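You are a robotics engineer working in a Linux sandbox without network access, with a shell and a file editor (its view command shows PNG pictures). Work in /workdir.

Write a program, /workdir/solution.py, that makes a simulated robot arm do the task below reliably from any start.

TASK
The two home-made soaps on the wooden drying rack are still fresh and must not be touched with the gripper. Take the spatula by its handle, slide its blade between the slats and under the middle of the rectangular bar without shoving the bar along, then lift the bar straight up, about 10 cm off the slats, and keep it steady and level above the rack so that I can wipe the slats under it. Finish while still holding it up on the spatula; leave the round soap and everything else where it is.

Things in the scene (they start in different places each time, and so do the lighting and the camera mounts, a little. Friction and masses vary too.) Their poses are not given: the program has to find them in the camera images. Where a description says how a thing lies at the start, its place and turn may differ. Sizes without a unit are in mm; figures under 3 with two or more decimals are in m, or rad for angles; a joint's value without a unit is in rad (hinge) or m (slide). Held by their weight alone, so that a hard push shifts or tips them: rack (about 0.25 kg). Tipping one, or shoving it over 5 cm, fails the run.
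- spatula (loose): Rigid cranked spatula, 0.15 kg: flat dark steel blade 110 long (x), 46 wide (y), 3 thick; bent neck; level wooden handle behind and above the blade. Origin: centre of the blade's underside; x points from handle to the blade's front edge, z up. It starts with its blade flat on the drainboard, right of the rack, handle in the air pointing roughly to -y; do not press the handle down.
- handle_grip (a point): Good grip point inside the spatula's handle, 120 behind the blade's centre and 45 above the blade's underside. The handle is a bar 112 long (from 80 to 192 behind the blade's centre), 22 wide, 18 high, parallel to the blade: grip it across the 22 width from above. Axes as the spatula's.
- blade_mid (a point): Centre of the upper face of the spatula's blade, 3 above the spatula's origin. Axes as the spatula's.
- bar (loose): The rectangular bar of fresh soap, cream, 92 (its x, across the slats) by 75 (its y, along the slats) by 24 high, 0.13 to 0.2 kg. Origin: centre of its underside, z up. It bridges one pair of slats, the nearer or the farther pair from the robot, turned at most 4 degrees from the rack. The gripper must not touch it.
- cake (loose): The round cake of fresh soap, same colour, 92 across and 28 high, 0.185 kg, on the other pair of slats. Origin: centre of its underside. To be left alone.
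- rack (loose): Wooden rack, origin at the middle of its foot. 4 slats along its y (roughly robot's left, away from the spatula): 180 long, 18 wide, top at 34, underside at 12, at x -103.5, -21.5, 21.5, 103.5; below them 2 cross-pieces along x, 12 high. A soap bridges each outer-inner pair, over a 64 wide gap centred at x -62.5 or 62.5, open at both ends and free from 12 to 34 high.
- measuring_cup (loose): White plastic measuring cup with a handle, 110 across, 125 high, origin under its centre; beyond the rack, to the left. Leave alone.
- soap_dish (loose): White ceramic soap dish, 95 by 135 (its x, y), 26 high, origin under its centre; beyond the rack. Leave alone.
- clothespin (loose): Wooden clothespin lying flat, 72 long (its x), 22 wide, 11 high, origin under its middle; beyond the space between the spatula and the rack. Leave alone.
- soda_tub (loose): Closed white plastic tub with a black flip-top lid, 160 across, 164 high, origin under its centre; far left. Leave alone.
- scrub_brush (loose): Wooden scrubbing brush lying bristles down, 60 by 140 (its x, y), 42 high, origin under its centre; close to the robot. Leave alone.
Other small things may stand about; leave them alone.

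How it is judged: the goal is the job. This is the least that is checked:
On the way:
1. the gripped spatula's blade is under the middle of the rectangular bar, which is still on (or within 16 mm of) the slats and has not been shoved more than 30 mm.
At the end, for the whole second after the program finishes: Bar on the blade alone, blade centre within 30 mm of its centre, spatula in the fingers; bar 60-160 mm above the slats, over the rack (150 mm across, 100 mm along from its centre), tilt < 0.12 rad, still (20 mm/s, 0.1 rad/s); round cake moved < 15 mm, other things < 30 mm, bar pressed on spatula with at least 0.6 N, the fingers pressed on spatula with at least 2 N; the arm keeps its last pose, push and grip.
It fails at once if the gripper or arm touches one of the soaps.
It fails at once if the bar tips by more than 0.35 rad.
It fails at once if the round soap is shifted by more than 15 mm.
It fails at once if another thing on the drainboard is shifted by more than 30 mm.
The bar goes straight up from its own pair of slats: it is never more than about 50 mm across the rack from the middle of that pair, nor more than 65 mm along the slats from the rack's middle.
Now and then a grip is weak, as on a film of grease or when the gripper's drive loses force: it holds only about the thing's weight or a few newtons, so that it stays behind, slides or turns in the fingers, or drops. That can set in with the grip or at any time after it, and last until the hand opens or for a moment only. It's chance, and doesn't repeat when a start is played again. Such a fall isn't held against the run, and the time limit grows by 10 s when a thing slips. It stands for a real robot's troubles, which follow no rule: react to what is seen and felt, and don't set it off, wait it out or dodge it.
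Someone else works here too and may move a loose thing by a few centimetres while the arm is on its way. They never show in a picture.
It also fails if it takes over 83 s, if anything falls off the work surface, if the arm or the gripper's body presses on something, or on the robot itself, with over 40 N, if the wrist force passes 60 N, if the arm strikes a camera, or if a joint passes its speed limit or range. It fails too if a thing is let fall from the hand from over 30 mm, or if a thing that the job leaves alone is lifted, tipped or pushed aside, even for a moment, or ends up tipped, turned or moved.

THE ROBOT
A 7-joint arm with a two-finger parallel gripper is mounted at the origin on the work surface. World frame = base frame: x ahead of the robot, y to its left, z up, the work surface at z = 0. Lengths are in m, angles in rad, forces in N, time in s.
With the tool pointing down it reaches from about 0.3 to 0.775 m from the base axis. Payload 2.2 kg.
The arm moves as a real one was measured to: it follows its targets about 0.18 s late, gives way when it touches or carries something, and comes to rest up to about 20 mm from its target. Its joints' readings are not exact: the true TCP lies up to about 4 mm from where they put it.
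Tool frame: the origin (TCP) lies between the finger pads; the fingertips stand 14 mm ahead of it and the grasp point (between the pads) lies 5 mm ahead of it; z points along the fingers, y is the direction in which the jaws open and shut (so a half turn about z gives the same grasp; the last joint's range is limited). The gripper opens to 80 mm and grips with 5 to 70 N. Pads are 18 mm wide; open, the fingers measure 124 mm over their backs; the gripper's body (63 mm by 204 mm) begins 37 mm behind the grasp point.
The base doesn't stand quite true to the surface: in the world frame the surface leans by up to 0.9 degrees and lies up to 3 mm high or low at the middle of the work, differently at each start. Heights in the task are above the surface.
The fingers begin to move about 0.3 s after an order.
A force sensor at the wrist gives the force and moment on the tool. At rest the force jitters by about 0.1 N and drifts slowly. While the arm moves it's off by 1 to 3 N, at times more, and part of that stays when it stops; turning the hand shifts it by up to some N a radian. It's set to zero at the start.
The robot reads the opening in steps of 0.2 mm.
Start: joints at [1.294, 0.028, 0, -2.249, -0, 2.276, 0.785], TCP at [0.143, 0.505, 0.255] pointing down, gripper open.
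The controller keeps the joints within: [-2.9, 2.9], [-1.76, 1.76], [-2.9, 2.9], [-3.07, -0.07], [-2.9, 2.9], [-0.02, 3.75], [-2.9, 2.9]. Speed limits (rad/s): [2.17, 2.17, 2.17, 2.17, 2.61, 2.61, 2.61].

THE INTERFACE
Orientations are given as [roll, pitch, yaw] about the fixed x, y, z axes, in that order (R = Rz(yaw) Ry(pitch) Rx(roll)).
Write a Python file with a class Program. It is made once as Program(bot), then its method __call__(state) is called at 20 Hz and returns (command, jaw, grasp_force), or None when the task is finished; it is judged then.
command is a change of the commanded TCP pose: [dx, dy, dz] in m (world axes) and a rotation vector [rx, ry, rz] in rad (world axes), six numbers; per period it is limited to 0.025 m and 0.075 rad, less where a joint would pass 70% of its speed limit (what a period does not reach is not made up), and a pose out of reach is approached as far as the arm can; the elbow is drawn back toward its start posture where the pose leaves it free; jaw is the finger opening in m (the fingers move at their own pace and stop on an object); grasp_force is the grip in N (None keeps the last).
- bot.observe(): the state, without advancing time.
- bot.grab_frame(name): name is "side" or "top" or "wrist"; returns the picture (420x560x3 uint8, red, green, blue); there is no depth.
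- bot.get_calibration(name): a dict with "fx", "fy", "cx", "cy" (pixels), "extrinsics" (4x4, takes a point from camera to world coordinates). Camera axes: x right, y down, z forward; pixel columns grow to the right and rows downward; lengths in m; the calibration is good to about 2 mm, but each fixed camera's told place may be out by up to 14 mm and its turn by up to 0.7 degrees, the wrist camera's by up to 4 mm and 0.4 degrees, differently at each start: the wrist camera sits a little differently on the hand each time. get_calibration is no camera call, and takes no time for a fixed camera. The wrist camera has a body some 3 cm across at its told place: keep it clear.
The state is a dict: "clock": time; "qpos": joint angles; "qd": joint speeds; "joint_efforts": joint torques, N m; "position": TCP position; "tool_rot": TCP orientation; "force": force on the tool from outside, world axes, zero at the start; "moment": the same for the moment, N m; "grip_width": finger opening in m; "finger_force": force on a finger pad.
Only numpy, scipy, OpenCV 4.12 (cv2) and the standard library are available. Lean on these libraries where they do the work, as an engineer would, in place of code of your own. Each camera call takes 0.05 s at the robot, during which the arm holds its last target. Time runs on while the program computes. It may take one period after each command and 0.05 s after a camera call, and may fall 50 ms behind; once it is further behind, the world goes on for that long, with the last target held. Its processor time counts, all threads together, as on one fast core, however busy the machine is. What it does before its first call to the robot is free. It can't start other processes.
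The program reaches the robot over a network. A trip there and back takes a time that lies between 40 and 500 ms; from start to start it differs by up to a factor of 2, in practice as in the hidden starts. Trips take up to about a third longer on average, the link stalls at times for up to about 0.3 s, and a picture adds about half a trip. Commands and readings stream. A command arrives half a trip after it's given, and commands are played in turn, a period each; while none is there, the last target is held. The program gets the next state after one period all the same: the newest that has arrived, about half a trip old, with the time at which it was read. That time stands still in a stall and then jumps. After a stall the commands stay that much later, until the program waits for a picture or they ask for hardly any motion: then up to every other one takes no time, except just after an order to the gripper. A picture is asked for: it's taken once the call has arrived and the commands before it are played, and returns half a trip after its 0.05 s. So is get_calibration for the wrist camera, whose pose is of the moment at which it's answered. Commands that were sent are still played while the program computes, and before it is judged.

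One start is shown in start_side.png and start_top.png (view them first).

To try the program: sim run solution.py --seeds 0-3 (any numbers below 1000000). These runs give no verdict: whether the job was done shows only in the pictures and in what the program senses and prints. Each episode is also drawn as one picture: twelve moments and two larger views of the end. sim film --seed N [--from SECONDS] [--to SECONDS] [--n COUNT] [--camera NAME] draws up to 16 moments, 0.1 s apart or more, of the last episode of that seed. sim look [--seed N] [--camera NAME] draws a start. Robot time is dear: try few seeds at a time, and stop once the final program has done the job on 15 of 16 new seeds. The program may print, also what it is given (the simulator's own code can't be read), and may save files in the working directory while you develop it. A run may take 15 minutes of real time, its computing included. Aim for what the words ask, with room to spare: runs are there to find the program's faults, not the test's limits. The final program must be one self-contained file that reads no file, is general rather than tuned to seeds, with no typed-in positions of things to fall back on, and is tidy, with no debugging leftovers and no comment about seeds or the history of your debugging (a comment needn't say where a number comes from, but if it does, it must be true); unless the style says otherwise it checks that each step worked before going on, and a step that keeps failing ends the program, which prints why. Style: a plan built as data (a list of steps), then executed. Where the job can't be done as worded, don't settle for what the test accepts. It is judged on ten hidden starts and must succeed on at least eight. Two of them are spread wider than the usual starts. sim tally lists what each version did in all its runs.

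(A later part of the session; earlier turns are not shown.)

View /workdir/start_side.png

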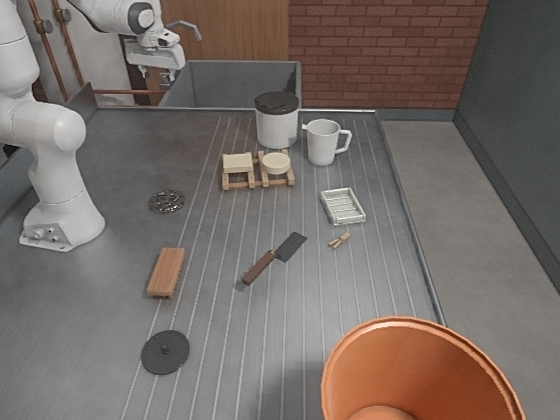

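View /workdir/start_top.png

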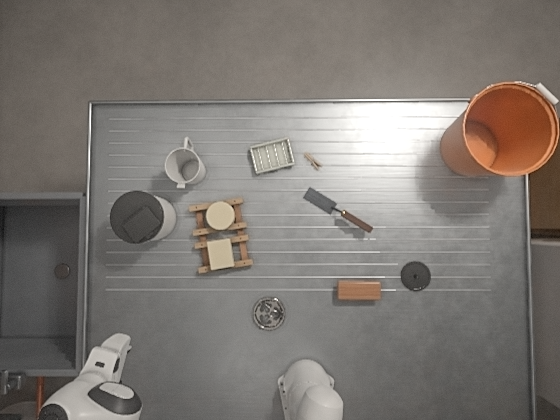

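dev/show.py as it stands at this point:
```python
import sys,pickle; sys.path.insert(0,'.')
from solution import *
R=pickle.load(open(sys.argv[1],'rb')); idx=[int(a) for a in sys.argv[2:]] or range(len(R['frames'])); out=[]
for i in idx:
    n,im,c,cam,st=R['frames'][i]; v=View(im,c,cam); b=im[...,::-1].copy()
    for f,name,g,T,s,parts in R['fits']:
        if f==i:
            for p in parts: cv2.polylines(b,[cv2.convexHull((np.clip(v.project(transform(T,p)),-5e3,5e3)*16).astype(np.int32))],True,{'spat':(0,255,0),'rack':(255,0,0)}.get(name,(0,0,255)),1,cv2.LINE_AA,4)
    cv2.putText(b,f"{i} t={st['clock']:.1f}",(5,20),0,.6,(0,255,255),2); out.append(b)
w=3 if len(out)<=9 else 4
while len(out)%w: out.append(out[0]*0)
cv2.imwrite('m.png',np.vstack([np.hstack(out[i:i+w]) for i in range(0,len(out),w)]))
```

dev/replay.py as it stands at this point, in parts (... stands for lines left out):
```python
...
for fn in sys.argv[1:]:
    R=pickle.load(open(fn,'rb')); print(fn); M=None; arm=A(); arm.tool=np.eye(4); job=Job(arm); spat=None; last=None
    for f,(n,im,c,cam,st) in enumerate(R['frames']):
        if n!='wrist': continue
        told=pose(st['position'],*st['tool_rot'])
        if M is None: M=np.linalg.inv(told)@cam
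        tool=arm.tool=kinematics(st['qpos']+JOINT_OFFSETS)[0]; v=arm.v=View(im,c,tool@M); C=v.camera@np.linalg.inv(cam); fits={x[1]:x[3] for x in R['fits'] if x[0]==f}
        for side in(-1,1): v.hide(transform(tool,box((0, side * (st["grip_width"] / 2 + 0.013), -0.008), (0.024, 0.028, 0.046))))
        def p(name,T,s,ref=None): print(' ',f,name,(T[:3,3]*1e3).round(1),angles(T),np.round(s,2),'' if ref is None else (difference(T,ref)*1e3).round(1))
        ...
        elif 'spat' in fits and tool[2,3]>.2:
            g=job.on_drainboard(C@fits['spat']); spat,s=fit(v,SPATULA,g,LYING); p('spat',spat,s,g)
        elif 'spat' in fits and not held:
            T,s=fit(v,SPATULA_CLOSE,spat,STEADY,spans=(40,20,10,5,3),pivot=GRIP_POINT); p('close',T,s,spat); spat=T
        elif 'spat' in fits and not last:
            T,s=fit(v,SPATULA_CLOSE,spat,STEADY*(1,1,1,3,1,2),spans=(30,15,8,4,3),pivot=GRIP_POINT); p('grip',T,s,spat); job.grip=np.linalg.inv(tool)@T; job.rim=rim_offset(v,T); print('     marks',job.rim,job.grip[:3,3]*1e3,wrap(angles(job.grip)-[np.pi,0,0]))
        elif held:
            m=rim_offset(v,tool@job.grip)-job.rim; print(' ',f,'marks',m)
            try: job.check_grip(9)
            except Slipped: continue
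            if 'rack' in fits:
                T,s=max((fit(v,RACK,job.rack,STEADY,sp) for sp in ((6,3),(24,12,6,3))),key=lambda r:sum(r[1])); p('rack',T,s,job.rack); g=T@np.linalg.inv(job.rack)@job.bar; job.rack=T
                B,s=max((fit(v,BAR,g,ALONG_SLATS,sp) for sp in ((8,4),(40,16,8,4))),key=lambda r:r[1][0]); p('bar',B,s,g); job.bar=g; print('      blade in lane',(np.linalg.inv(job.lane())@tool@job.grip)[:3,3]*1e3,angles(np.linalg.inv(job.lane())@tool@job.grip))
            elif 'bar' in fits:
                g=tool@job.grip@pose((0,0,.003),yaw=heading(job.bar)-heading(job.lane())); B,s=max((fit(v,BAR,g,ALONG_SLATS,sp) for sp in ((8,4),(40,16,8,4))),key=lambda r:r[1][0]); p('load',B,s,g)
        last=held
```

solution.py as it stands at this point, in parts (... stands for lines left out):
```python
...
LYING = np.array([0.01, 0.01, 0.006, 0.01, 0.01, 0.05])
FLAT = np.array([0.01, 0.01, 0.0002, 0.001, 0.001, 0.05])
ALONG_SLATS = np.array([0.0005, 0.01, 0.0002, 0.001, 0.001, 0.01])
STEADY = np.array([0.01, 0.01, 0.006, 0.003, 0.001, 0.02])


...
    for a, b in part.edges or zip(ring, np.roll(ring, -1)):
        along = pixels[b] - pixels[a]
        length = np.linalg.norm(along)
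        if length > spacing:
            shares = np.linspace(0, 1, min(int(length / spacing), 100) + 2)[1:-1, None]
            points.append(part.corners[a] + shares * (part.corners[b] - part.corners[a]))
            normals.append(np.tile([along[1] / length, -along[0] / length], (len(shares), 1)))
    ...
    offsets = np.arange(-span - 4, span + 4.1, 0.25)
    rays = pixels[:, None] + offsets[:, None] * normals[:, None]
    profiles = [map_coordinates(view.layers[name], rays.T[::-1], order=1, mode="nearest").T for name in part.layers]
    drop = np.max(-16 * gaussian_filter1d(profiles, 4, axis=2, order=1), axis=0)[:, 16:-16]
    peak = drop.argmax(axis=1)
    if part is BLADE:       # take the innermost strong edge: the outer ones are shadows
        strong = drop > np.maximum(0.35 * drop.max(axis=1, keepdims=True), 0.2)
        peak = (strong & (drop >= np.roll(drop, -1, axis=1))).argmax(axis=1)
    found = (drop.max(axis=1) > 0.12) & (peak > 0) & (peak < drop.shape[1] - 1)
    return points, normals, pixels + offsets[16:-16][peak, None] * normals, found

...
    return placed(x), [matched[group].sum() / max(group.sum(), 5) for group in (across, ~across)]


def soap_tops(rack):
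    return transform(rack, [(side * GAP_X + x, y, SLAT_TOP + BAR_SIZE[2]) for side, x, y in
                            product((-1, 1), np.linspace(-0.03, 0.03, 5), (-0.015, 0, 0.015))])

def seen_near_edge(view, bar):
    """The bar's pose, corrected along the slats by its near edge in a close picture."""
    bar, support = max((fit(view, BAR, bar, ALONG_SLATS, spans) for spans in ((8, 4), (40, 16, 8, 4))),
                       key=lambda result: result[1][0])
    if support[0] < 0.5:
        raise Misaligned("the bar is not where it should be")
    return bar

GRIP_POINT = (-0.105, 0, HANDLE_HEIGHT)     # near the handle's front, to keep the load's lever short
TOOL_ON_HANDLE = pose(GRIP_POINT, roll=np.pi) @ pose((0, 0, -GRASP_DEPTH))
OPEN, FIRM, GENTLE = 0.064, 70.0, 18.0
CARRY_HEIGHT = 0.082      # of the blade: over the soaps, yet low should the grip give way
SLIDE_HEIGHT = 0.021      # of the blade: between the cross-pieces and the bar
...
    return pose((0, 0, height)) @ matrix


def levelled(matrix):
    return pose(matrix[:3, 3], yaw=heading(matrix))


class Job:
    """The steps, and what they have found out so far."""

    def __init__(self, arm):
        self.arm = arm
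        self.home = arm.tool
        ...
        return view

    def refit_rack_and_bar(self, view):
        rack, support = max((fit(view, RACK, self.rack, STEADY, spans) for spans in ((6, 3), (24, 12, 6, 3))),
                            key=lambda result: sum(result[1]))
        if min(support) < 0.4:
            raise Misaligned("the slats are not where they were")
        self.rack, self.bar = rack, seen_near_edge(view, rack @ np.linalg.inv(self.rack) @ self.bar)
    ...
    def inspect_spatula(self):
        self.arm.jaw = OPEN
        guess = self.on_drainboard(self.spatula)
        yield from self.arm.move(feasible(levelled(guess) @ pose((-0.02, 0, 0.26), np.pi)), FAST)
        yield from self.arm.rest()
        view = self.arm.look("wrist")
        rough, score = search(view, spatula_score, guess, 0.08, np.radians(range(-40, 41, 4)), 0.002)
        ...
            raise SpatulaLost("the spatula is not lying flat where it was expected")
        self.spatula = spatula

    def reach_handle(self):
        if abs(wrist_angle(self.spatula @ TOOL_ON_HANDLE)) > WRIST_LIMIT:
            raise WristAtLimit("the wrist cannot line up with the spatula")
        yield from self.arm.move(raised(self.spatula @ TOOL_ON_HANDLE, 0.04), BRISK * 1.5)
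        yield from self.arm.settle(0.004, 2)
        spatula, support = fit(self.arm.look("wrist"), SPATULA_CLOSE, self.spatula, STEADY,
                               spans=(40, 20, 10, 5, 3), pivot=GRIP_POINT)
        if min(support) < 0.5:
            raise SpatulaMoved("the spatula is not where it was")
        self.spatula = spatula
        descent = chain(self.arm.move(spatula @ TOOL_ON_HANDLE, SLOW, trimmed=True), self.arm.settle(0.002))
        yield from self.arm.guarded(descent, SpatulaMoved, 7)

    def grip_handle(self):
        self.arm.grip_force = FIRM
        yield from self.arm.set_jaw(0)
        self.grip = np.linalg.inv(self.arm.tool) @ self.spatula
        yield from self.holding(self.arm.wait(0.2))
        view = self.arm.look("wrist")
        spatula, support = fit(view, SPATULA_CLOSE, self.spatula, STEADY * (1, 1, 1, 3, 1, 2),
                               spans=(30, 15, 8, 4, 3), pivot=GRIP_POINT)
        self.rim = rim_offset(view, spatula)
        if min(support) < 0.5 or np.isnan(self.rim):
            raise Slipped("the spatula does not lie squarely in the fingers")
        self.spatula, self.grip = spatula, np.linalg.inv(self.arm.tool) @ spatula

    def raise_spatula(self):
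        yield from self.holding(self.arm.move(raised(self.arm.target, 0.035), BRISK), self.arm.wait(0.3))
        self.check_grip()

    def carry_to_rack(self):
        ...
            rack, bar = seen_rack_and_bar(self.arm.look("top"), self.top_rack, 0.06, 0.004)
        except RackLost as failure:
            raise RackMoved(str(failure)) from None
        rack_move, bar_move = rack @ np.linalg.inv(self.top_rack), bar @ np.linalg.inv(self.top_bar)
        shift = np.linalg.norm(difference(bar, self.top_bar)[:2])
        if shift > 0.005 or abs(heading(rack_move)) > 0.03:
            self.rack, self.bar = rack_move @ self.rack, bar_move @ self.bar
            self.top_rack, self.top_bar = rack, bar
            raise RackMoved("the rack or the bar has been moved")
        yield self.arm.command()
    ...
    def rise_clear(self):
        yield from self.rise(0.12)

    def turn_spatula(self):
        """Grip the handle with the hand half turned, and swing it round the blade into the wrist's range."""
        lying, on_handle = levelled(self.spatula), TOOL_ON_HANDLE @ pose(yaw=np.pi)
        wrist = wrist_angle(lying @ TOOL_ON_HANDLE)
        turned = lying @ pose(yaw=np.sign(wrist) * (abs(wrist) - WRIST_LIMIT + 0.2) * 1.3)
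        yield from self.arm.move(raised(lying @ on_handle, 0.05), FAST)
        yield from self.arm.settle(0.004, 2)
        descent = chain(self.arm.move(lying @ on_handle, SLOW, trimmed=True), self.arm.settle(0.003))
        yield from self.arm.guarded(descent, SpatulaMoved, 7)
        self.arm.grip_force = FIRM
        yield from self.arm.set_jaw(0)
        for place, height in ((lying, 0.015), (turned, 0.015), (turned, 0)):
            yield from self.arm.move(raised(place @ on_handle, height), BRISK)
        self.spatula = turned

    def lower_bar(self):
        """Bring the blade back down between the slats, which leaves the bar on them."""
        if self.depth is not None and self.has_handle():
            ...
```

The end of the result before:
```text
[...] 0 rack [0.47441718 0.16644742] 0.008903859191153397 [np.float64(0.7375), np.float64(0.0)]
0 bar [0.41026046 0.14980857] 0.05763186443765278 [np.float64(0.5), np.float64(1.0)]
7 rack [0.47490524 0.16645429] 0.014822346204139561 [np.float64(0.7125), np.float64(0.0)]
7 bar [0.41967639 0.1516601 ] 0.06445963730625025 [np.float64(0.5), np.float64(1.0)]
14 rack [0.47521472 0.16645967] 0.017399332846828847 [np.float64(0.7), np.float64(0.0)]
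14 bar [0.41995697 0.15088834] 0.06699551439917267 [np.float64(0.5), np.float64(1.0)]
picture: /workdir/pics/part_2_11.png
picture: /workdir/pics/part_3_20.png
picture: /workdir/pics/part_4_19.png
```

```bash
cd /workdir; python3 dev/show.py data/run_29384.pkl; python3 -c "
import pickle,numpy as np
np.set_printoptions(precision=3,suppress=True)
R=pickle.load(open('data/run_29384.pkl','rb'))
for f,n,g,T,s,_ in R['fits']: print(f,n,T[:3,3],np.round(s,2))"
```

View /workdir/m.png

View /workdir/pics/part_2_11.png

View /workdir/pics/part_4_19.png

```text
0 rack [0.451 0.221 0.   ] [0.79 0.  ]
0 bar [0.398 0.241 0.034] [0.5 1. ]
1 rack [0.44  0.204 0.002] [1.   0.58]
1 bar [0.381 0.229 0.036] [0.76 1.  ]
2 spat [ 0.549 -0.196  0.001] [0.85 1.  ]
3 spat [ 0.548 -0.2   -0.029] [0.53 0.82]
4 spat [ 0.549 -0.195  0.001] [0.88 1.  ]
5 spat [ 0.548 -0.199 -0.029] [0.5 0.9]
6 spat [ 0.549 -0.195  0.001] [0.88 1.  ]
7 spat [ 0.548 -0.196 -0.002] [0.76 0.82]
8 spat [ 0.549 -0.197  0.001] [0.91 1.  ]
9 spat [ 0.548 -0.2   -0.029] [0.52 0.85]
```

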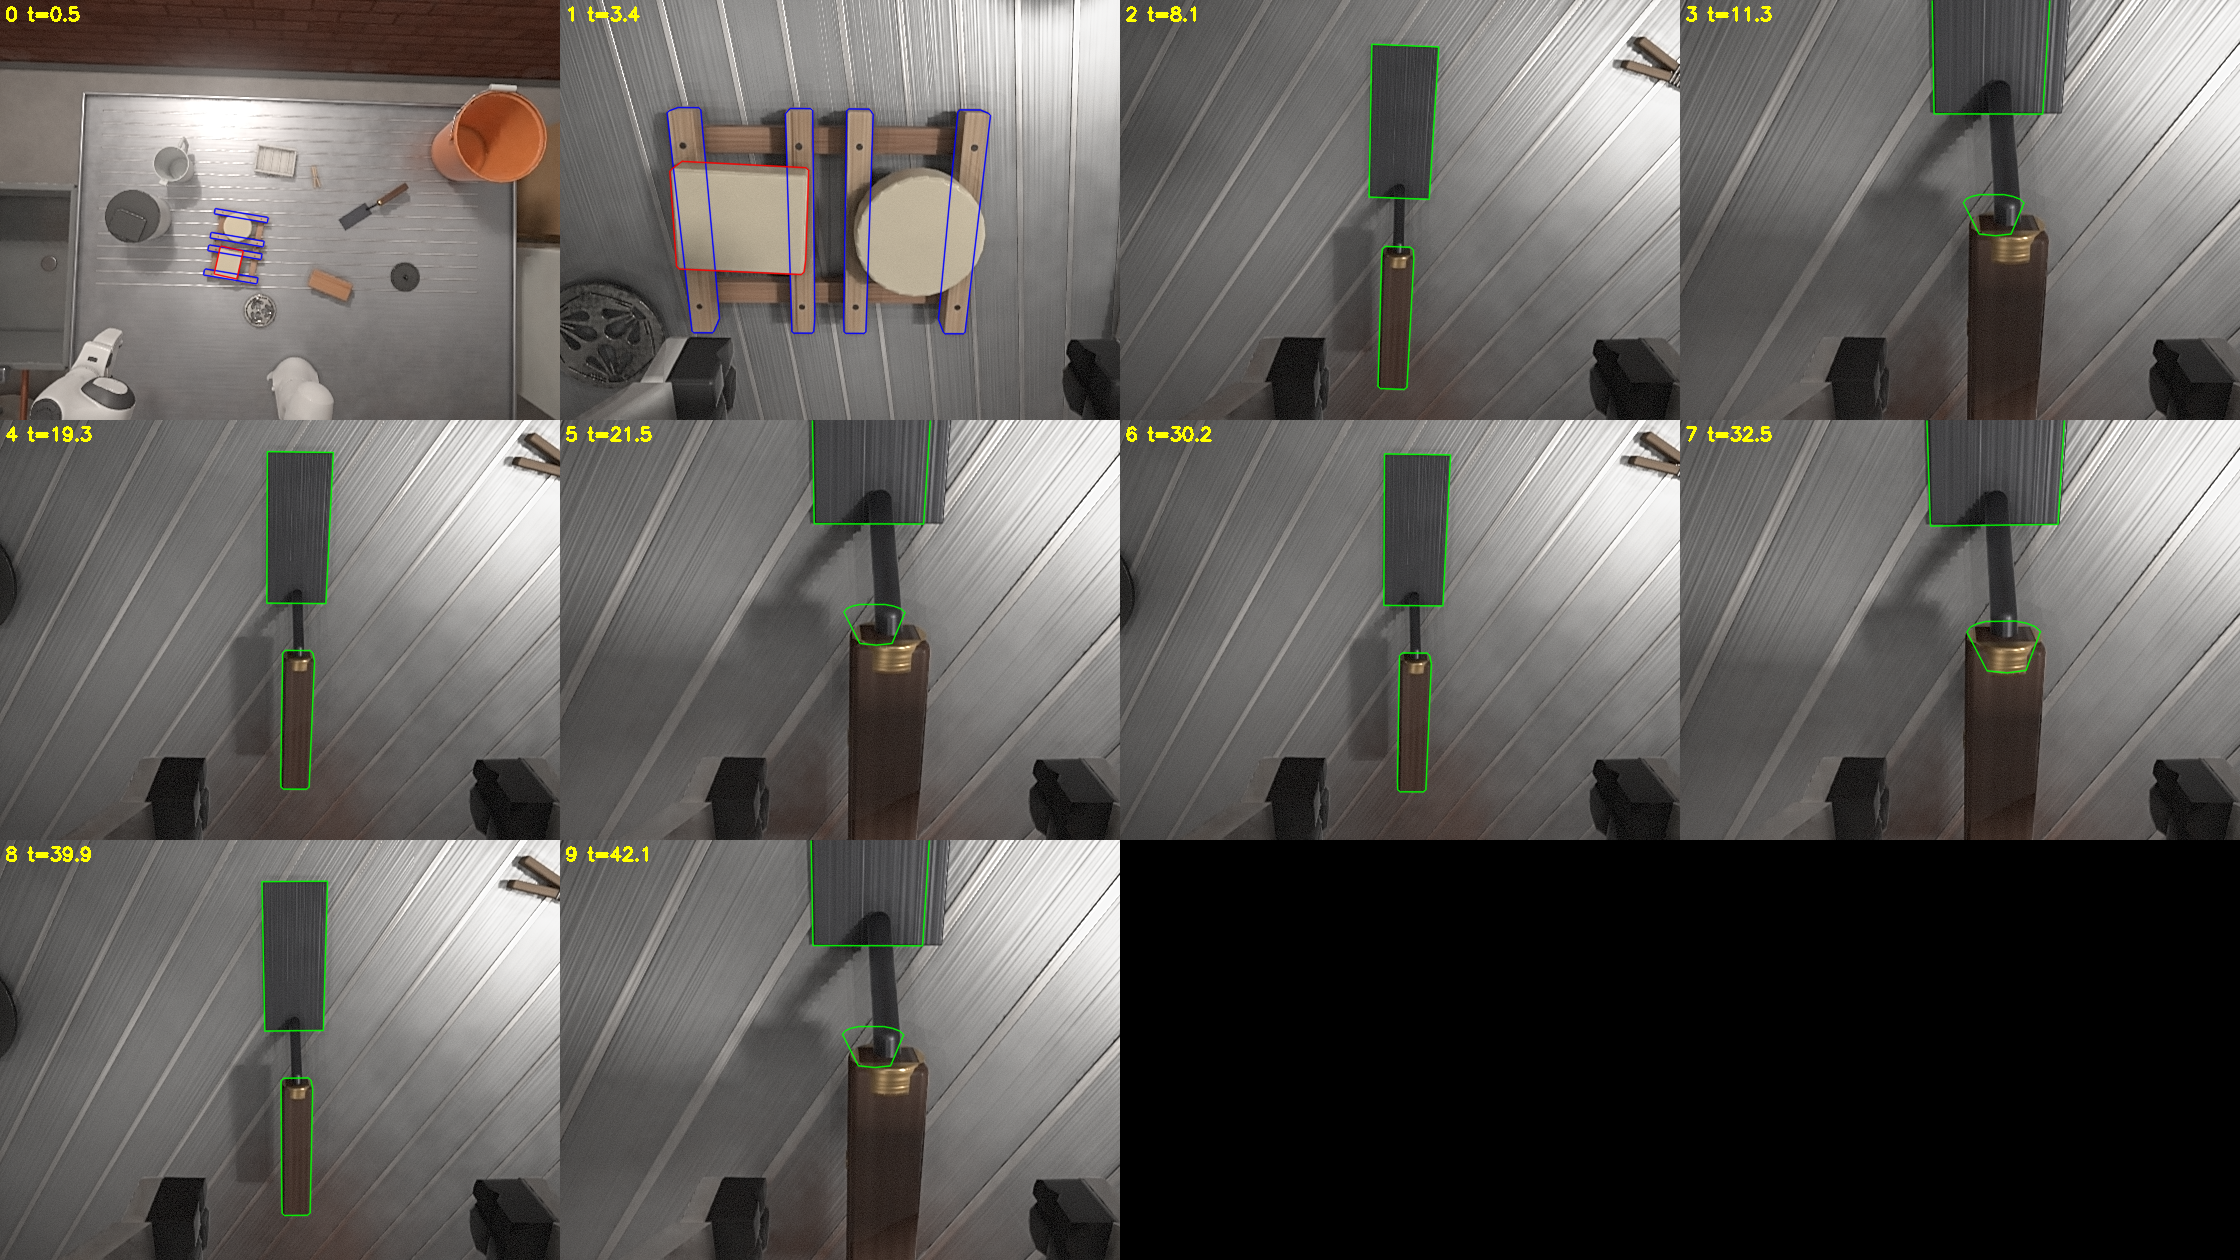

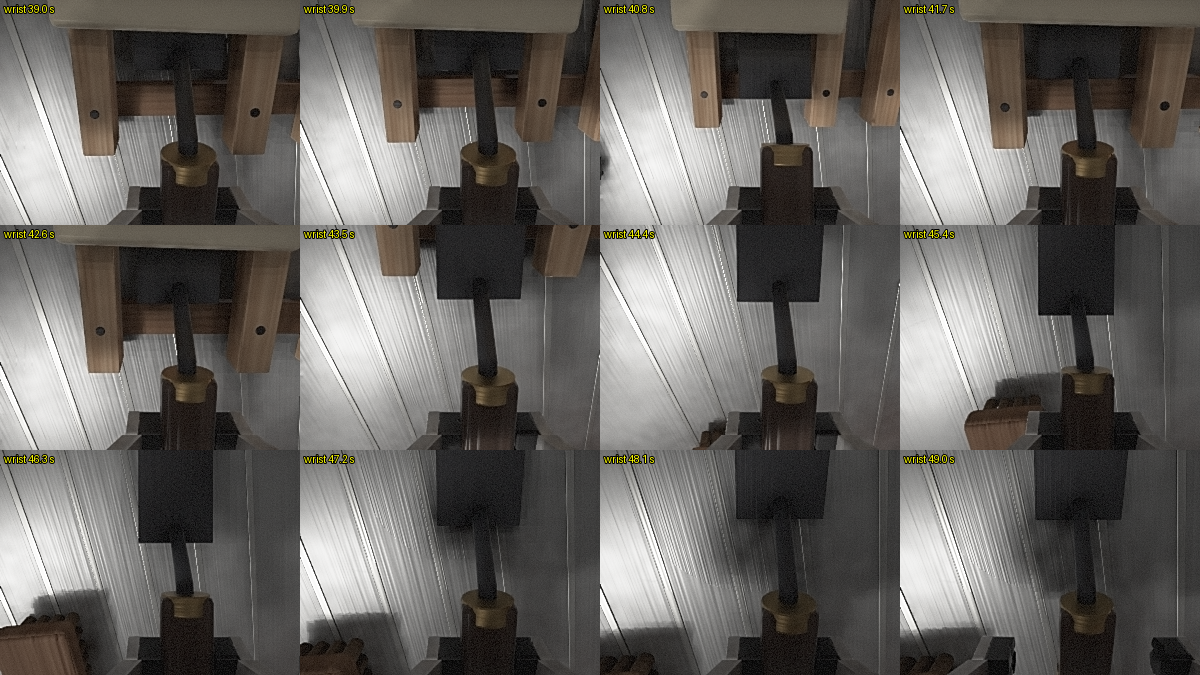

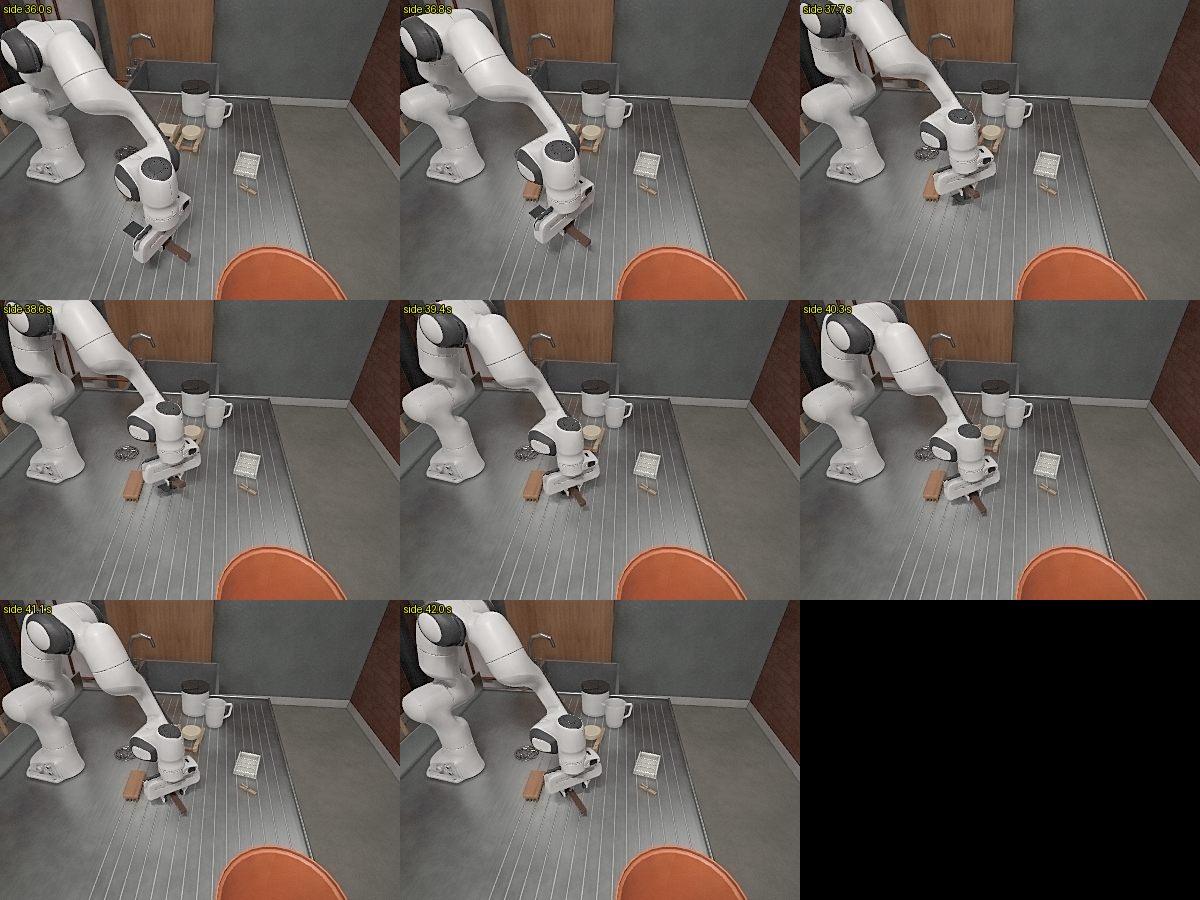

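```bash
cd /workdir; cp data/run_29384.pkl keep/c21.pkl; cp data/run_2718.pkl keep/c20.pkl; cp data/run_1192.pkl keep/c19.pkl; cp data/run_55924.pkl keep/c11.pkl; python3 - <<'E'
exec(open('dev/ed.py').read())
cut("    drop = np.max(-16","    found = (drop.max",'''
    def drops(blur):
        return np.max(-4 * blur * gaussian_filter1d(profiles, blur, axis=2, order=1), axis=0)[:, 16:-16]

    drop = drops(4)
    peak = drop.argmax(axis=1)
    if part is BLADE:       # the innermost step that lasts: those outside are shadows, brief ones its grain
        strong = [d > np.maximum(0.35 * d.max(axis=1, keepdims=True), 0.2) for d in (drop, drops(12))]
        peak = (strong[0] & strong[1] & (drop >= np.roll(drop, -1, axis=1))).argmax(axis=1)
''')
rep('''        if length > spacing:
            shares = np.linspace(0, 1, min(int(length / spacing), 100) + 2)[1:-1, None]''','''        if length > spacing * 0.7:
            shares = np.linspace(0, 1, min(round(length / spacing), 100) + 2)[1:-1, None]''')
rep('''def soap_tops''','''def refit(view, parts, guess, freedom, span, pivot=(0, 0, 0)):
    """The better of a fit that trusts the guess and one that looks up to `span` pixels from it."""
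    return max((fit(view, parts, guess, freedom, spans, pivot) for spans in ((7, 3), (span, span / 2, 7, 3))),
               key=lambda result: 2 * result[1][0] + result[1][1])


def soap_tops''')
cut("    bar, support = max((fit(view, BAR","    if support[0] < 0.5","    bar, support = refit(view, BAR, bar, ALONG_SLATS, 36)\n")
cut("        rack, support = max((fit(view, RACK","        if min(support) < 0.4","        rack, support = refit(view, RACK, self.rack, STEADY, 24)\n")
rep("STEADY = np.array([0.01, 0.01, 0.006, 0.003, 0.001, 0.02])","STEADY = np.array([0.005, 0.005, 0.002, 0.003, 0.001, 0.02])")
rep("OPEN, FIRM, GENTLE = 0.064","OPEN, FIRM, GENTLE = 0.054")
rep('''def levelled(matrix):
    return pose(matrix[:3, 3], yaw=heading(matrix))
''','''def levelled(matrix):
    return pose(matrix[:3, 3], yaw=heading(matrix))


def beyond_wrist(spatula):
    """Whether the wrist cannot turn far enough to grip with its camera toward the blade."""
    return abs(wrist_angle(spatula @ TOOL_ON_HANDLE)) > WRIST_LIMIT
''')
rep('''        yield from self.arm.move(feasible(levelled(guess) @ pose((-0.02, 0, 0.26), np.pi)), FAST)
''','''        above = pose((-0.116, 0, 0.26), np.pi, 0, np.pi) if beyond_wrist(guess) else pose((-0.02, 0, 0.26), np.pi)
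        yield from self.arm.move(feasible(levelled(guess) @ above), FAST)
''')
cut("    def reach_handle","    def raise_spatula",'''    def reach_handle(self):
        backward = beyond_wrist(self.spatula)
        on_handle = TOOL_ON_HANDLE @ pose(yaw=np.pi * backward)
        yield from self.arm.move(raised(self.spatula @ on_handle, 0.04), BRISK * 1.5)
        yield from self.arm.settle(0.004, 2)
        spatula, support = refit(self.arm.look("wrist"), SPATULA if backward else SPATULA_CLOSE,
                                 self.spatula, STEADY, 16, GRIP_POINT)
        shift = np.linalg.norm(difference(spatula, self.spatula)[:3])
        if shift > 0.008 or support[1] < 0.5 or (support[0] < 0.4 and not backward):
            raise SpatulaMoved("the spatula is not where it was")
        self.spatula = spatula
        descent = chain(self.arm.move(spatula @ on_handle, SLOW, trimmed=True), self.arm.settle(0.002))
        yield from self.arm.guarded(descent, SpatulaMoved, 7)
        if backward:
            raise WristAtLimit("the spatula must be turned before the wrist can line up with it")

    def grip_handle(self):
        self.arm.grip_force = FIRM
        yield from self.arm.set_jaw(0)
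        self.grip = np.linalg.inv(self.arm.tool) @ self.spatula
        yield from self.holding(self.arm.wait(0.2))
        view = self.arm.look("wrist")
        spatula, support = refit(view, SPATULA_CLOSE, self.spatula, STEADY * (1, 1, 1, 3, 1, 2), 30, GRIP_POINT)
        self.rim = rim_offset(view, spatula)
        if min(support) < 0.45 or abs(spatula[2, 3] - self.spatula[2, 3]) > 0.004 or not abs(self.rim) < 5:
            raise Slipped("the spatula does not lie squarely in the fingers")
        self.spatula, self.grip = spatula, np.linalg.inv(self.arm.tool) @ spatula

''')
cut("    def turn_spatula","    def lower_bar",'''    def turn_spatula(self):
        """With the hand half turned on the handle, swing it round the blade into the wrist's range."""
        wrist = wrist_angle(self.spatula @ TOOL_ON_HANDLE)
        turned = self.spatula @ pose(yaw=np.sign(wrist) * (abs(wrist) - WRIST_LIMIT + 0.2) * 1.3)
        self.arm.grip_force = FIRM
        yield from self.arm.set_jaw(0)
        on_handle = np.linalg.inv(self.spatula) @ self.arm.target
        for place, height in ((self.spatula, 0.015), (turned, 0.015), (turned, 0)):
            yield from self.arm.move(raised(place @ on_handle, height), BRISK)
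        self.spatula = turned

''')
cut("        rack_move, bar_move =","            self.top_rack, self.top_bar = rack, bar",'''        move = np.linalg.inv(self.top_rack) @ rack
        slid = (np.linalg.inv(rack) @ bar - np.linalg.inv(self.top_rack) @ self.top_bar)[1, 3]
        if max(np.linalg.norm(move[:2, 3]), abs(slid)) > 0.006 or abs(heading(move)) > 0.03:
            on_rack = pose((0, slid, 0)) @ np.linalg.inv(self.rack) @ self.bar
            self.rack = self.rack @ move
            self.bar = self.rack @ on_rack
''')
save()
r=open('dev/replay.py').read()
import re
r=r.replace("fit(v,SPATULA_CLOSE,spat,STEADY,spans=(40,20,10,5,3),pivot=GRIP_POINT)","refit(v,SPATULA_CLOSE,spat,STEADY,16,GRIP_POINT)").replace("fit(v,SPATULA_CLOSE,spat,STEADY*(1,1,1,3,1,2),spans=(30,15,8,4,3),pivot=GRIP_POINT)","refit(v,SPATULA_CLOSE,spat,STEADY*(1,1,1,3,1,2),30,GRIP_POINT)")
r=r.replace("max((fit(v,RACK,job.rack,STEADY,sp) for sp in ((6,3),(24,12,6,3))),key=lambda r:sum(r[1]))","refit(v,RACK,job.rack,STEADY,24)").replace("max((fit(v,BAR,g,ALONG_SLATS,sp) for sp in ((8,4),(40,16,8,4))),key=lambda r:r[1][0])","refit(v,BAR,g,ALONG_SLATS,36)")
r=r.replace("C=v.camera@np.linalg.inv(cam);","C=v.camera@np.linalg.inv(cam); ").replace("if M is None: M=np.linalg.inv(told)@cam","if M is None: M=np.linalg.inv(told if '/a' in fn or 's0a' in fn else kinematics(st['qpos']+JOINT_OFFSETS)[0])@cam")
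r=r.replace("        if n!='wrist': continue","""        if n=='top':
            v=View(im,c,cam)
            if f==0: top=seen_rack_and_bar(v,pose((*cam[:2,3],0)),.4,.004)
            elif f>2:
                t=seen_rack_and_bar(v,top[0],.06,.004); m=np.linalg.inv(top[0])@t[0]; print('  TOP',m[:2,3]*1e3,round(heading(m),3),(np.linalg.inv(t[0])@t[1]-np.linalg.inv(top[0])@top[1])[1,3].round(4))
            continue""")
open('dev/replay.py','w').write(r)
E
python3 dev/replay.py keep/*.pkl > replay.log; grep -e pkl -e close -e grip -e TOP -e spat replay.log | cut -c1-150; grep -e rack -e bar -e load replay.log | grep -v '] 1 $' | cut -c1-130; grep marks replay.log | awk '{printf "%.1f ",$3+0}'
```

```text
keep/a1.pkl
  3 spat [ 427.  -133.7   -0.4] [ 0.012 -0.01   2.524] [0.89 1.  ] [-0.1 -0.  -1.4 -0.4 -0.4 -3.4]
  4 close [ 426.  -132.7   -1.4] [ 0.012 -0.01   2.525] [0.69 1.  ] [-1.   1.  -1.  -0.1  0.   2. ]
  5 grip [ 425.3 -132.9   -1.5] [ 0.007 -0.01   2.488] [0.49 1.  ] [ -0.7  -0.2  -0.1   3.6  -3.1 -37.4]
keep/a2.pkl
  3 spat [ 475.  -118.1   -6.6] [-0.006 -0.008  1.655] [0.89 1.  ] [ 0.   0.  -1.2 -1.2 -3.3  0.2]
  4 close [ 479.2 -117.5   -6.8] [-0.006 -0.008  1.644] [0.07 0.11] [  4.2   0.6  -0.3   0.1  -0.1 -10.8]
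  5 spat [ 491.3 -126.3   -7.9] [-0.007 -0.009  1.656] [0.91 1.  ] [ 0.  -0.2 -2.5  0.4 -4.2 -2.2]
  6 close [ 491.  -125.8   -7. ] [-0.007 -0.009  1.657] [0.84 0.94] [-0.3  0.5  1.   0.   0.2  1.4]
  7 grip [ 490.9 -125.6   -6.9] [-0.005 -0.009  1.658] [0.77 1.  ] [-0.1  0.2  0.1 -0.1  1.7  0.6]
keep/a3.pkl
  3 spat [ 637.4 -142.7   -4.9] [-0.012 -0.007  1.289] [0.92 1.  ] [ 0.1 -0.  -3.6  1.6  1.7  2.2]
  4 close [ 637.4 -142.2   -5.5] [-0.011 -0.007  1.291] [0.71 1.  ] [-0.   0.6 -0.6 -0.1  0.1  2.8]
  5 grip [ 637.6 -142.    -5.2] [-0.005 -0.007  1.291] [0.58 1.  ] [ 0.1  0.2  0.3  1.8  6.1 -0.4]
  TOP [ 0.395 -0.04 ] 0.001 -0.0004
  15 spat [485.4 -18.1  -5.5] [-0.011 -0.002  1.607] [0.92 1.  ] [ 0.1 -0.1 -0.4  0.4  3.7  2.7]
  16 close [485.5 -17.1  -6.3] [-0.01  -0.002  1.608] [0.68 0.8 ] [ 0.2  1.  -0.8 -0.1  0.4  1.1]
  17 grip [485.5 -17.1  -6.2] [-0.004 -0.002  1.611] [0.75 0.84] [-0.1  0.   0.1 -0.1  5.7  2.9]
  TOP [ 1.023 -0.158] 0.01 -0.0059
keep/b4.pkl
  3 spat [ 632.4 -344.9   -2.3] [-0.007 -0.012 -1.874] [0.89 1.  ] [-0.  -0.  -2.  -2.4  0.8  0.1]
  4 close [ 630.9 -345.2   -4.4] [-0.006 -0.012 -1.87 ] [0.88 1.  ] [-1.5 -0.3 -2.1 -0.  -0.7  4. ]
  5 grip [ 629.8 -345.2   -4.2] [-0.005 -0.012 -1.865] [0.87 1.  ] [-1.   0.1  0.2 -0.5 -1.6  4.4]
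  7 spat [ 630.7 -343.6   -2.6] [-0.01  -0.011 -1.874] [0.89 1.  ] [-0.  -0.1 -2.2 -0.3  3.4 -0.1]
  8 close [ 628.8 -344.6   -4.6] [-0.009 -0.011 -1.873] [0.86 1.  ] [-1.9 -1.  -2.  -0.1 -0.7  0.8]
  9 grip [ 628.4 -344.7   -4.3] [-0.007 -0.011 -1.87 ] [0.85 0.97] [-0.3 -0.1  0.3 -0.8 -2.6  2.5]
  11 spat [ 631.  -343.5   -2.7] [-0.006 -0.011 -1.862] [0.89 1.  ] [-0.  -0.  -2.4 -1.5 -0.4  0.1]
  12 close [ 629.2 -345.2   -3.6] [-0.006 -0.01  -1.863] [0.86 1.  ] [-1.9 -1.6 -0.9 -0.  -0.3 -0.3]
  13 grip [ 628.7 -344.7   -4.2] [-0.006 -0.01  -1.86 ] [0.85 1.  ] [-0.5  0.5 -0.6 -0.1 -0.4  2.4]
keep/b5.pkl
  3 spat [ 597.4 -321.4  -11.7] [-0.005  0.014 -1.655] [0.76 1.  ] [-0.   0.1 -2.6  4.8 -0.8 -0.1]
  4 close [ 596.4 -321.5  -12. ] [-0.004  0.014 -1.655] [0.81 1.  ] [-1.  -0.2 -0.4 -0.1 -0.1  0.4]
  5 grip [ 595.6 -321.5  -12.1] [ 0.002  0.014 -1.647] [0.71 1.  ] [-0.8  0.  -0.1 -0.7 -6.7  7.7]
keep/b6.pkl
  3 spat [553.9 -72.4   1.3] [0.006 0.006 0.914] [0.84 1.  ] [-0.   0.  -0.9 -2.9 -0.7  0. ]
  4 close [553.9 -72.4   1.1] [0.007 0.006 0.915] [0.86 0.98] [-0.  -0.  -0.2  0.6  0.7  1. ]
  5 spat [554.2 -72.2   0.9] [0.007 0.006 0.92 ] [0.78 1.  ] [-0.   0.  -1.2 -3.2 -0.1  0.5]
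  6 close [554.2 -72.    1.1] [0.008 0.006 0.922] [0.86 0.95] [0.  0.2 0.1 0.7 0.8 2. ]
  7 grip [554.5 -72.    1.5] [0.018 0.006 0.924] [0.84 0.97] [0.2 0.1 0.4 6.5 8.3 2. ]
keep/b7.pkl
  3 spat [ 446.5 -149.6   -4.1] [-0.009 -0.006  1.946] [0.89 0.99] [-0.   0.  -0.9 -0.6 -2.4  0. ]
  4 close [ 445.3 -148.3   -5.8] [-0.009 -0.006  1.946] [0.88 1.  ] [-1.1  1.3 -1.7 -0.1  0.3 -0.1]
  5 grip [ 444.5 -148.2   -5.4] [-0.006 -0.007  1.939] [0.89 0.94] [-0.8  0.2  0.3 -0.6  2.  -7. ]
keep/c11.pkl
  2 spat [ 398.7 -398.7   -5.3] [ 0.009 -0.009 -1.7  ] [0.86 0.98] [ 0.   0.  -2.4 -0.8  3.5 -0.5]
  3 close [ 398.7 -398.9   -5.8] [ 0.008 -0.009 -1.702] [0.86 1.  ] [ 0.  -0.1 -0.6  0.1  0.5 -2. ]
  4 grip [ 398.1 -398.7   -6.1] [ 0.003 -0.009 -1.694] [0.83 1.  ] [-0.6  0.1 -0.3  0.5  4.8  8.2]
  TOP [ 0.593 -0.07 ] -0.002 -0.0002
  10 spat [467.7  24.7  -6.8] [-0.014  0.003  1.384] [0.97 1.  ] [ 0.  -0.  -0.9  3.2 -2.8  0.4]
  11 close [466.6  24.6  -7.5] [-0.014  0.003  1.386] [0.89 1.  ] [-1.1 -0.1 -0.7  0.1  0.6  1.8]
  12 grip [466.3  24.9  -7.6] [-0.01   0.003  1.399] [0.77 0.94] [-0.3  0.3 -0.1  0.5  3.5 13.2]
  TOP [0.342 0.923] -0.012 -0.0006
keep/c19.pkl
  2 spat [ 400.  -328.8   -7.7] [-0.01   0.006 -2.948] [0.78 0.98] [-0.  -0.   2.  -0.7  3.8  0.7]
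  3 spat [ 399.6 -328.5   -7.7] [-0.018 -0.001  2.61 ] [0.89 1.  ] [-0.  -0.   2.   3.7 -0.6  0.2]
  4 close [ 399.4 -328.1   -7.9] [-0.017 -0.001  2.611] [0.8 1. ] [-0.1  0.5 -0.2 -0.5  0.3  0.5]
  5 grip [ 399.1 -328.4   -7.9] [-0.011 -0.001  2.595] [0.8 1. ] [ -0.3  -0.3   0.1  -5.5   3.7 -15. ]
  7 spat [420.8 -67.7  -4.5] [-0.013 -0.005  2.158] [0.89 1.  ] [-0.1  0.   1.9 -0.7  0.3  0.1]
  8 close [421.4 -68.2  -5.6] [-0.012 -0.005  2.159] [0.72 1.  ] [ 0.6 -0.5 -1.1 -0.1  0.2  0.9]
  9 grip [420.9 -68.4  -5.5] [-0.01  -0.005  2.146] [0.64 0.97] [ -0.5  -0.2   0.1  -1.2   2.2 -12.3]
  TOP [0.169 0.332] 0.001 -0.0002
keep/c20.pkl
  2 spat [ 513.5 -362.     3.5] [-0.008 -0.005  0.   ] [0.81 1.  ] [ 0.  -0.  -1.5  3.9  1.8 -0.5]
  3 close [ 512.8 -362.6    1.6] [-0.008 -0.005 -0.   ] [0.88 1.  ] [-0.7 -0.6 -1.9  0.1  0.  -0.4]
  4 grip [ 512.8 -362.2    1.5] [-0.005 -0.005 -0.001] [0.68 1.  ] [-0.   0.4 -0.1  2.2 -0.1 -0.6]
  TOP [ 0.132 -0.065] 0.006 0.0011
  9 spat [442.8 -35.8  -1.7] [-0.005  0.013  1.577] [0.95 1.  ] [ 0.  -0.  -2.1 -1.4  1.3 -0. ]
  10 close [442.8 -34.9  -2. ] [-0.005  0.013  1.577] [0.91 1.  ] [ 0.   0.9 -0.2  0.1  0.2 -0.2]
  11 grip [442.7 -34.7  -1.7] [-0.004  0.013  1.575] [0.85 0.99] [-0.2  0.2  0.3  0.1  1.3 -1.8]
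  TOP [ 0.263 -0.268] 0.003 0.0018
keep/c21.pkl
  2 spat [ 548.7 -195.9    1.3] [ 0.009 -0.004  2.16 ] [0.86 1.  ] [-0.  -0.  -0.3  1.9  0.4 -0.2]
  3 close [ 547.7 -195.8    0.6] [ 0.009 -0.004  2.159] [0.82 0.74] [-0.9  0.1 -0.8 -0.3  0.4 -0.4]
  4 spat [ 548.9 -195.5    1.5] [ 0.007 -0.004  2.145] [0.89 1.  ] [ 0.  -0.  -0.1  2.7 -0.5  0. ]
  5 close [ 547.8 -195.4    0.7] [ 0.008 -0.004  2.145] [0.81 0.79] [-1.1  0.1 -0.8 -0.2  0.3 -0.4]
  6 spat [ 549.1 -195.2    1.5] [ 0.009 -0.004  2.127] [0.86 1.  ] [ 0.  -0.  -0.1  2.   0.3  0.1]
  7 close [ 547.8 -195.4    0.5] [ 0.009 -0.004  2.13 ] [0.81 0.65] [-1.2 -0.2 -0.9 -0.1  0.3  3.1]
  8 spat [ 549.  -196.6    1.3] [ 0.008 -0.005  2.143] [0.89 1.  ] [-0.  -0.  -0.3  3.3  0.5  0.1]
  9 close [ 548.  -196.5    0.8] [ 0.008 -0.005  2.143] [0.77 0.79] [-1.1  0.1 -0.6 -0.1  0.2 -0.7]
  8 rack [603.5 125.9  -2.8] [-0.001  0.016  0.155] [1.   0.78] [ 0.   1.3 -0.1 -0.2 -0.2 -3.7]
  8 bar [667.9 121.7  30.3] [-0.002  0.016  0.141] [0.94 0.97] [-0.6 -0.4  0.1 -0.1 -0.1 -3.3]
  10 rack [603.2 125.8  -3.3] [-0.001  0.016  0.156] [1.  0.7] [-0.3 -0.1 -0.5  0.3  0.2  1.2]
  10 bar [667.9 121.9  29.8] [-0.001  0.016  0.145] [0.51 1.  ] [-0.2 -0.1  0.  -0.  -0.  -0.4]
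  11 load [665.5 123.3  43.8] [0.046 0.014 0.154] [0.91 1.  ] [-1.   1.2 -0.1  0.1  0.1 -0.1]
  12 load [665.2 123.9 130.5] [0.049 0.021 0.157] [0.84 1.  ] [-1.3  1.1 -0.4  0.3 -0.1  3.8]
  10 rack [615.7 214.3  -1.8] [ 0.009 -0.    -0.158] [1.   0.71] [ 0.   0.2  0.1 -0.2 -0.1 -3.2]
  10 bar [676.9 209.1  32.2] [ 0.009  0.    -0.206] [1. 1.] [-0.6 -0.1 -0.1  0.  -0.1  6.4]
  12 rack [615.4 214.2  -2. ] [ 0.009 -0.001 -0.158] [1.   0.65] [-0.3 -0.1 -0.2 -0.3 -0.4 -0.2]
  12 bar [676.8 208.9  32.1] [ 0.009 -0.    -0.21 ] [0.94 0.92] [-0.5 -0.2  0.  -0.  -0.   3.2]
  13 load [674.7 209.2  48. ] [-0.023  0.007 -0.214] [0.84 0.94] [-5.  -0.3  3.5 -0.  -0.   0.1]
  14 load [676.  207.  129.3] [-0.024  0.016 -0.216] [0.87 1.  ] [-3.2 -0.8 -0.   0.1  0.   0.3]
  8 rack [422.  178.5  -5. ] [ 0.001 -0.015  0.023] [0.97 0.77] [ 0.2  0.1 -1.   0.   0.2 -2.7]
  8 bar [485.5 168.7  29.9] [ 0.002 -0.014 -0.015] [1.   0.82] [ 0.1 -0.2 -0.1 -0.1  0.   8.9]
  11 rack [422.1 178.7  -4.2] [ 0.001 -0.014  0.024] [0.97 0.73] [ 0.1  0.2  0.7 -0.5  0.1  1.4]
  11 bar [485.8 169.   30.6] [ 0.001 -0.014 -0.014] [0.76 0.48] [ 0.3 -0.2 -0.  -0.1  0.   8.5]
  13 rack [422.3 178.9  -5.6] [ 0.001 -0.014  0.024] [1.   0.67] [ 0.2  0.2 -1.3  0.8  0.2 -0.2]
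  13 bar [485.7 169.2  29.3] [ 0.002 -0.014 -0.017] [0.84 1.  ] [ 0.  -0.2 -0.  -0.1 -0.   5.1]
  20 rack [421.6 178.4  -5.3] [ 0.001 -0.014  0.025] [1.   0.61] [-0.7 -0.5  0.3 -0.6  0.1  0.7]
  20 bar [484.5 163.6  29.7] [ 0.002 -0.014 -0.026] [1.   0.57] [-0.5 -5.3  0.   0.  -0.  -4.7]
  23 rack [421.7 178.6  -5.3] [ 0.001 -0.014  0.023] [0.95 0.73] [ 0.1  0.2 -0.  -0.3  0.1 -1.4]
  23 bar [484.4 163.6  29.6] [ 0.001 -0.014 -0.026] [1.   0.77] [-0.7 -5.4  0.   0.  -0.  -3.1]
  16 rack [575.6 235.3  -3.7] [-0.008  0.008 -0.154] [1.   0.64] [-0.   0.5  0.1 -0.  -0.1 -1.4]
  16 bar [639.1 227.   29.8] [-0.009  0.008 -0.192] [1. 1.] [-0.3 -0.3  0.1 -0.1 -0.1 -3.1]
  18 rack [575.8 235.3  -3.6] [-0.008  0.008 -0.154] [1.   0.76] [ 0.2  0.   0.1 -0.  -0.1 -0.4]
  18 bar [640.2 226.8  29.8] [-0.008  0.008 -0.192] [1.  0.9] [ 0.6 -0.5 -0.   0.  -0.  -2.3]
  19 load [636.9 227.5  43.1] [ 0.001 -0.003 -0.19 ] [1.   0.74] [-1.7  2.7 -0.2  0.1  0.  -0.4]
  20 load [634.4 227.6 128. ] [-0.002  0.01  -0.189] [0.98 0.96] [-1.9  2.8 -0.1  0.1  0.   2.4]
  8 rack [662.8  89.5  -5.5] [ 0.009  0.005 -0.089] [1.   0.53] [ 0.5 -0.8 -0.1 -0.1  0.2 -6. ]
  8 bar [598.5  91.1  28.7] [ 0.009  0.006 -0.143] [0.94 1.  ] [ 0.  -1.6 -0.1  0.1 -0.   7.4]
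  10 rack [663.  90.  -5.] [ 0.009  0.005 -0.092] [1.   0.62] [ 0.2  0.5  0.4 -0.1 -0.  -2.8]
  10 bar [598.9  91.7  29.2] [ 0.009  0.006 -0.142] [0.96 1.  ] [ 0.1 -1.7 -0.   0.  -0.1 11.4]
  11 load [595.   92.2  42. ] [-0.002 -0.004 -0.14 ] [0.91 1.  ] [-6.2  2.6 -0.2  0.1  0.  10.5]
  12 load [592.9  92.1 127.2] [-0.003  0.008 -0.142] [0.93 1.  ] [-6.1  3.  -0.   0.2  0.  11.6]
  10 rack [653.1  57.2   1.8] [ 0.002  0.009 -0.049] [1.   0.67] [-0.3  1.   0.3  0.3 -0.   1.5]
  10 bar [593.   64.4  36.6] [ 0.002  0.009 -0.074] [1.   0.97] [-0.3 -0.2  0.1 -0.1 -0.  -5.8]
  12 rack [653.   57.2   1.4] [ 0.002  0.009 -0.05 ] [1.   0.63] [-0.1  0.  -0.4 -0.   0.  -1.5]
  12 bar [593.5  64.4  36. ] [ 0.002  0.009 -0.071] [0.85 1.  ] [ 0.3 -0.3 -0.  -0.   0.  -1.9]
  13 load [593.   64.9  49.4] [ 0.003 -0.    -0.073] [0.9  0.77] [ 1.5  1.9 -0.   0.   0.  -6.1]
  14 load [589.   64.7 134.1] [-0.002  0.011 -0.076] [0.91 1.  ] [-0.3  2.   0.  -0.1 -0.  -9.2]
  8 rack [632.4 162.8   0.7] [ 0.01  -0.003 -0.101] [1.   0.77] [-0.5  1.8  0.2 -0.  -0.1 -0.6]
  8 bar [694.7 155.3  34.9] [ 0.01  -0.003 -0.059] [1.   0.97] [-1.1 -0.3  0.1 -0.   0.  -6.8]
  10 rack [632.4 162.9   0.6] [ 0.01  -0.003 -0.103] [1.   0.76] [-0.   0.1 -0.1 -0.4 -0.2 -2.2]
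  10 bar [695.8 155.2  34.8] [ 0.01  -0.003 -0.06 ] [0.9  0.64] [ 0.1 -0.3 -0.   0.   0.1 -6.5]
  11 load [691.7 154.8  48.4] [-0.    -0.005 -0.055] [0.94 0.96] [-3.3  1.5  0.1 -0.1 -0.  -6.4]
  12 load [689.8 154.7 133.2] [-0.001  0.009 -0.057] [0.98 1.  ] [-3.   1.5 -0.2  0.1  0.  -7.9]
  9 rack [500.6 199.3  -7. ] [-0.006 -0.012 -0.179] [1.   0.72] [-1.8  1.3  0.2  0.7  0.1 -1.4]
  9 bar [439.9 223.6  26.2] [-0.006 -0.013 -0.222] [0.96 1.  ] [-0.1 -0.3 -0.  -0.   0.   2.3]
  17 rack [500.7 200.1  -6.9] [-0.006 -0.012 -0.188] [1.   0.75] [ 0.1  0.8  0.   0.7  0.  -9.2]
  17 bar [438.3 224.8  26.2] [-0.005 -0.012 -0.223] [0.95 1.  ] [-2.1 -0.4  0.  -0.1  0.1 10.9]
  18 load [434.3 224.5 120.5] [-0.004  0.003 -0.224] [0.98 0.95] [-6.3  4.5 -0.1  0.1 -0.  -0.5]
  14 rack [442.9 251.6  -1.2] [ 0.013 -0.005 -0.171] [1.   0.69] [ 0.6 -2.2  1.1 -0.1  0.2 -3.3]
  14 bar [381.4 268.5  32.5] [ 0.013 -0.006 -0.166] [0.89 0.91] [ 0.5 -0.2 -0.  -0.  -0.   4.8]
  15 load [379.5 267.8 129.1] [-0.     0.002 -0.167] [1.  0.7] [-1.5 -0.1 -0.2  0.1  0.  -1.9]
  8 rack [479.  171.5  -1.8] [-0.012 -0.007  0.003] [1.   0.69] [-0.1  1.1 -0.4 -0.2  0.  -1.8]
  8 bar [415.9 158.7  31.9] [-0.012 -0.006  0.06 ] [1. 1.] [-0.4 -0.5  0.   0.  -0.1 -3.4]
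  16 rack [479.1 171.8  -2.1] [-0.012 -0.007  0.   ] [1.   0.56] [ 0.1  0.3 -0.3 -0.1  0.  -2.5]
  16 bar [416.3 159.2  31.6] [-0.012 -0.006  0.059] [0.94 1.  ] [-0.  -0.5  0.   0.  -0.  -1.9]
  17 load [413.6 158.2 126.4] [-0.006  0.005  0.01 ] [0.59 0.75] [ -2.1   2.2   0.   -0.3  -0.3 -54.6]
0.0 -0.5 -0.8 -0.7 -0.8 -0.7 -2.0 -2.0 -2.0 0.0 -0.5 -0.5 -0.5 -0.7 -0.2 -1.0 -1.2 -1.0 0.0 -0.5 -0.5 0.0 -0.2 -0.2 -0.2 -0.2 -1.0 0.0 -0.0 -0.3 -0.0 -0.5 -0.3 0.0 -8.3 0.0 -8.8 0.0 -0.0 0.0 -0.3 -0.5 0.0 -1.0 -1.5 -1.0 0.0 -0.5 1.5 1.5 1.1 0.5 0.0 0.7 1.0 0.0 -0.4 -0.9 -0.8 -1.1 -0.6 -1.1 -1.3 -1.5 0.0 1.0 -0.1 0.4 0.1 -0.0 -0.3 -0.3 -0.5 0.0 -0.3 0.6 0.5 0.5 0.0 -0.7 0.0 1.3 0.3 -0.0 0.0 -2.5 0.0 -1.0 -0.0 0.2 0.2 -0.5 0.0 -0.3 -1.5 -0.5 0.0 -0.0 0.3 1.0 0.3 0.5
```

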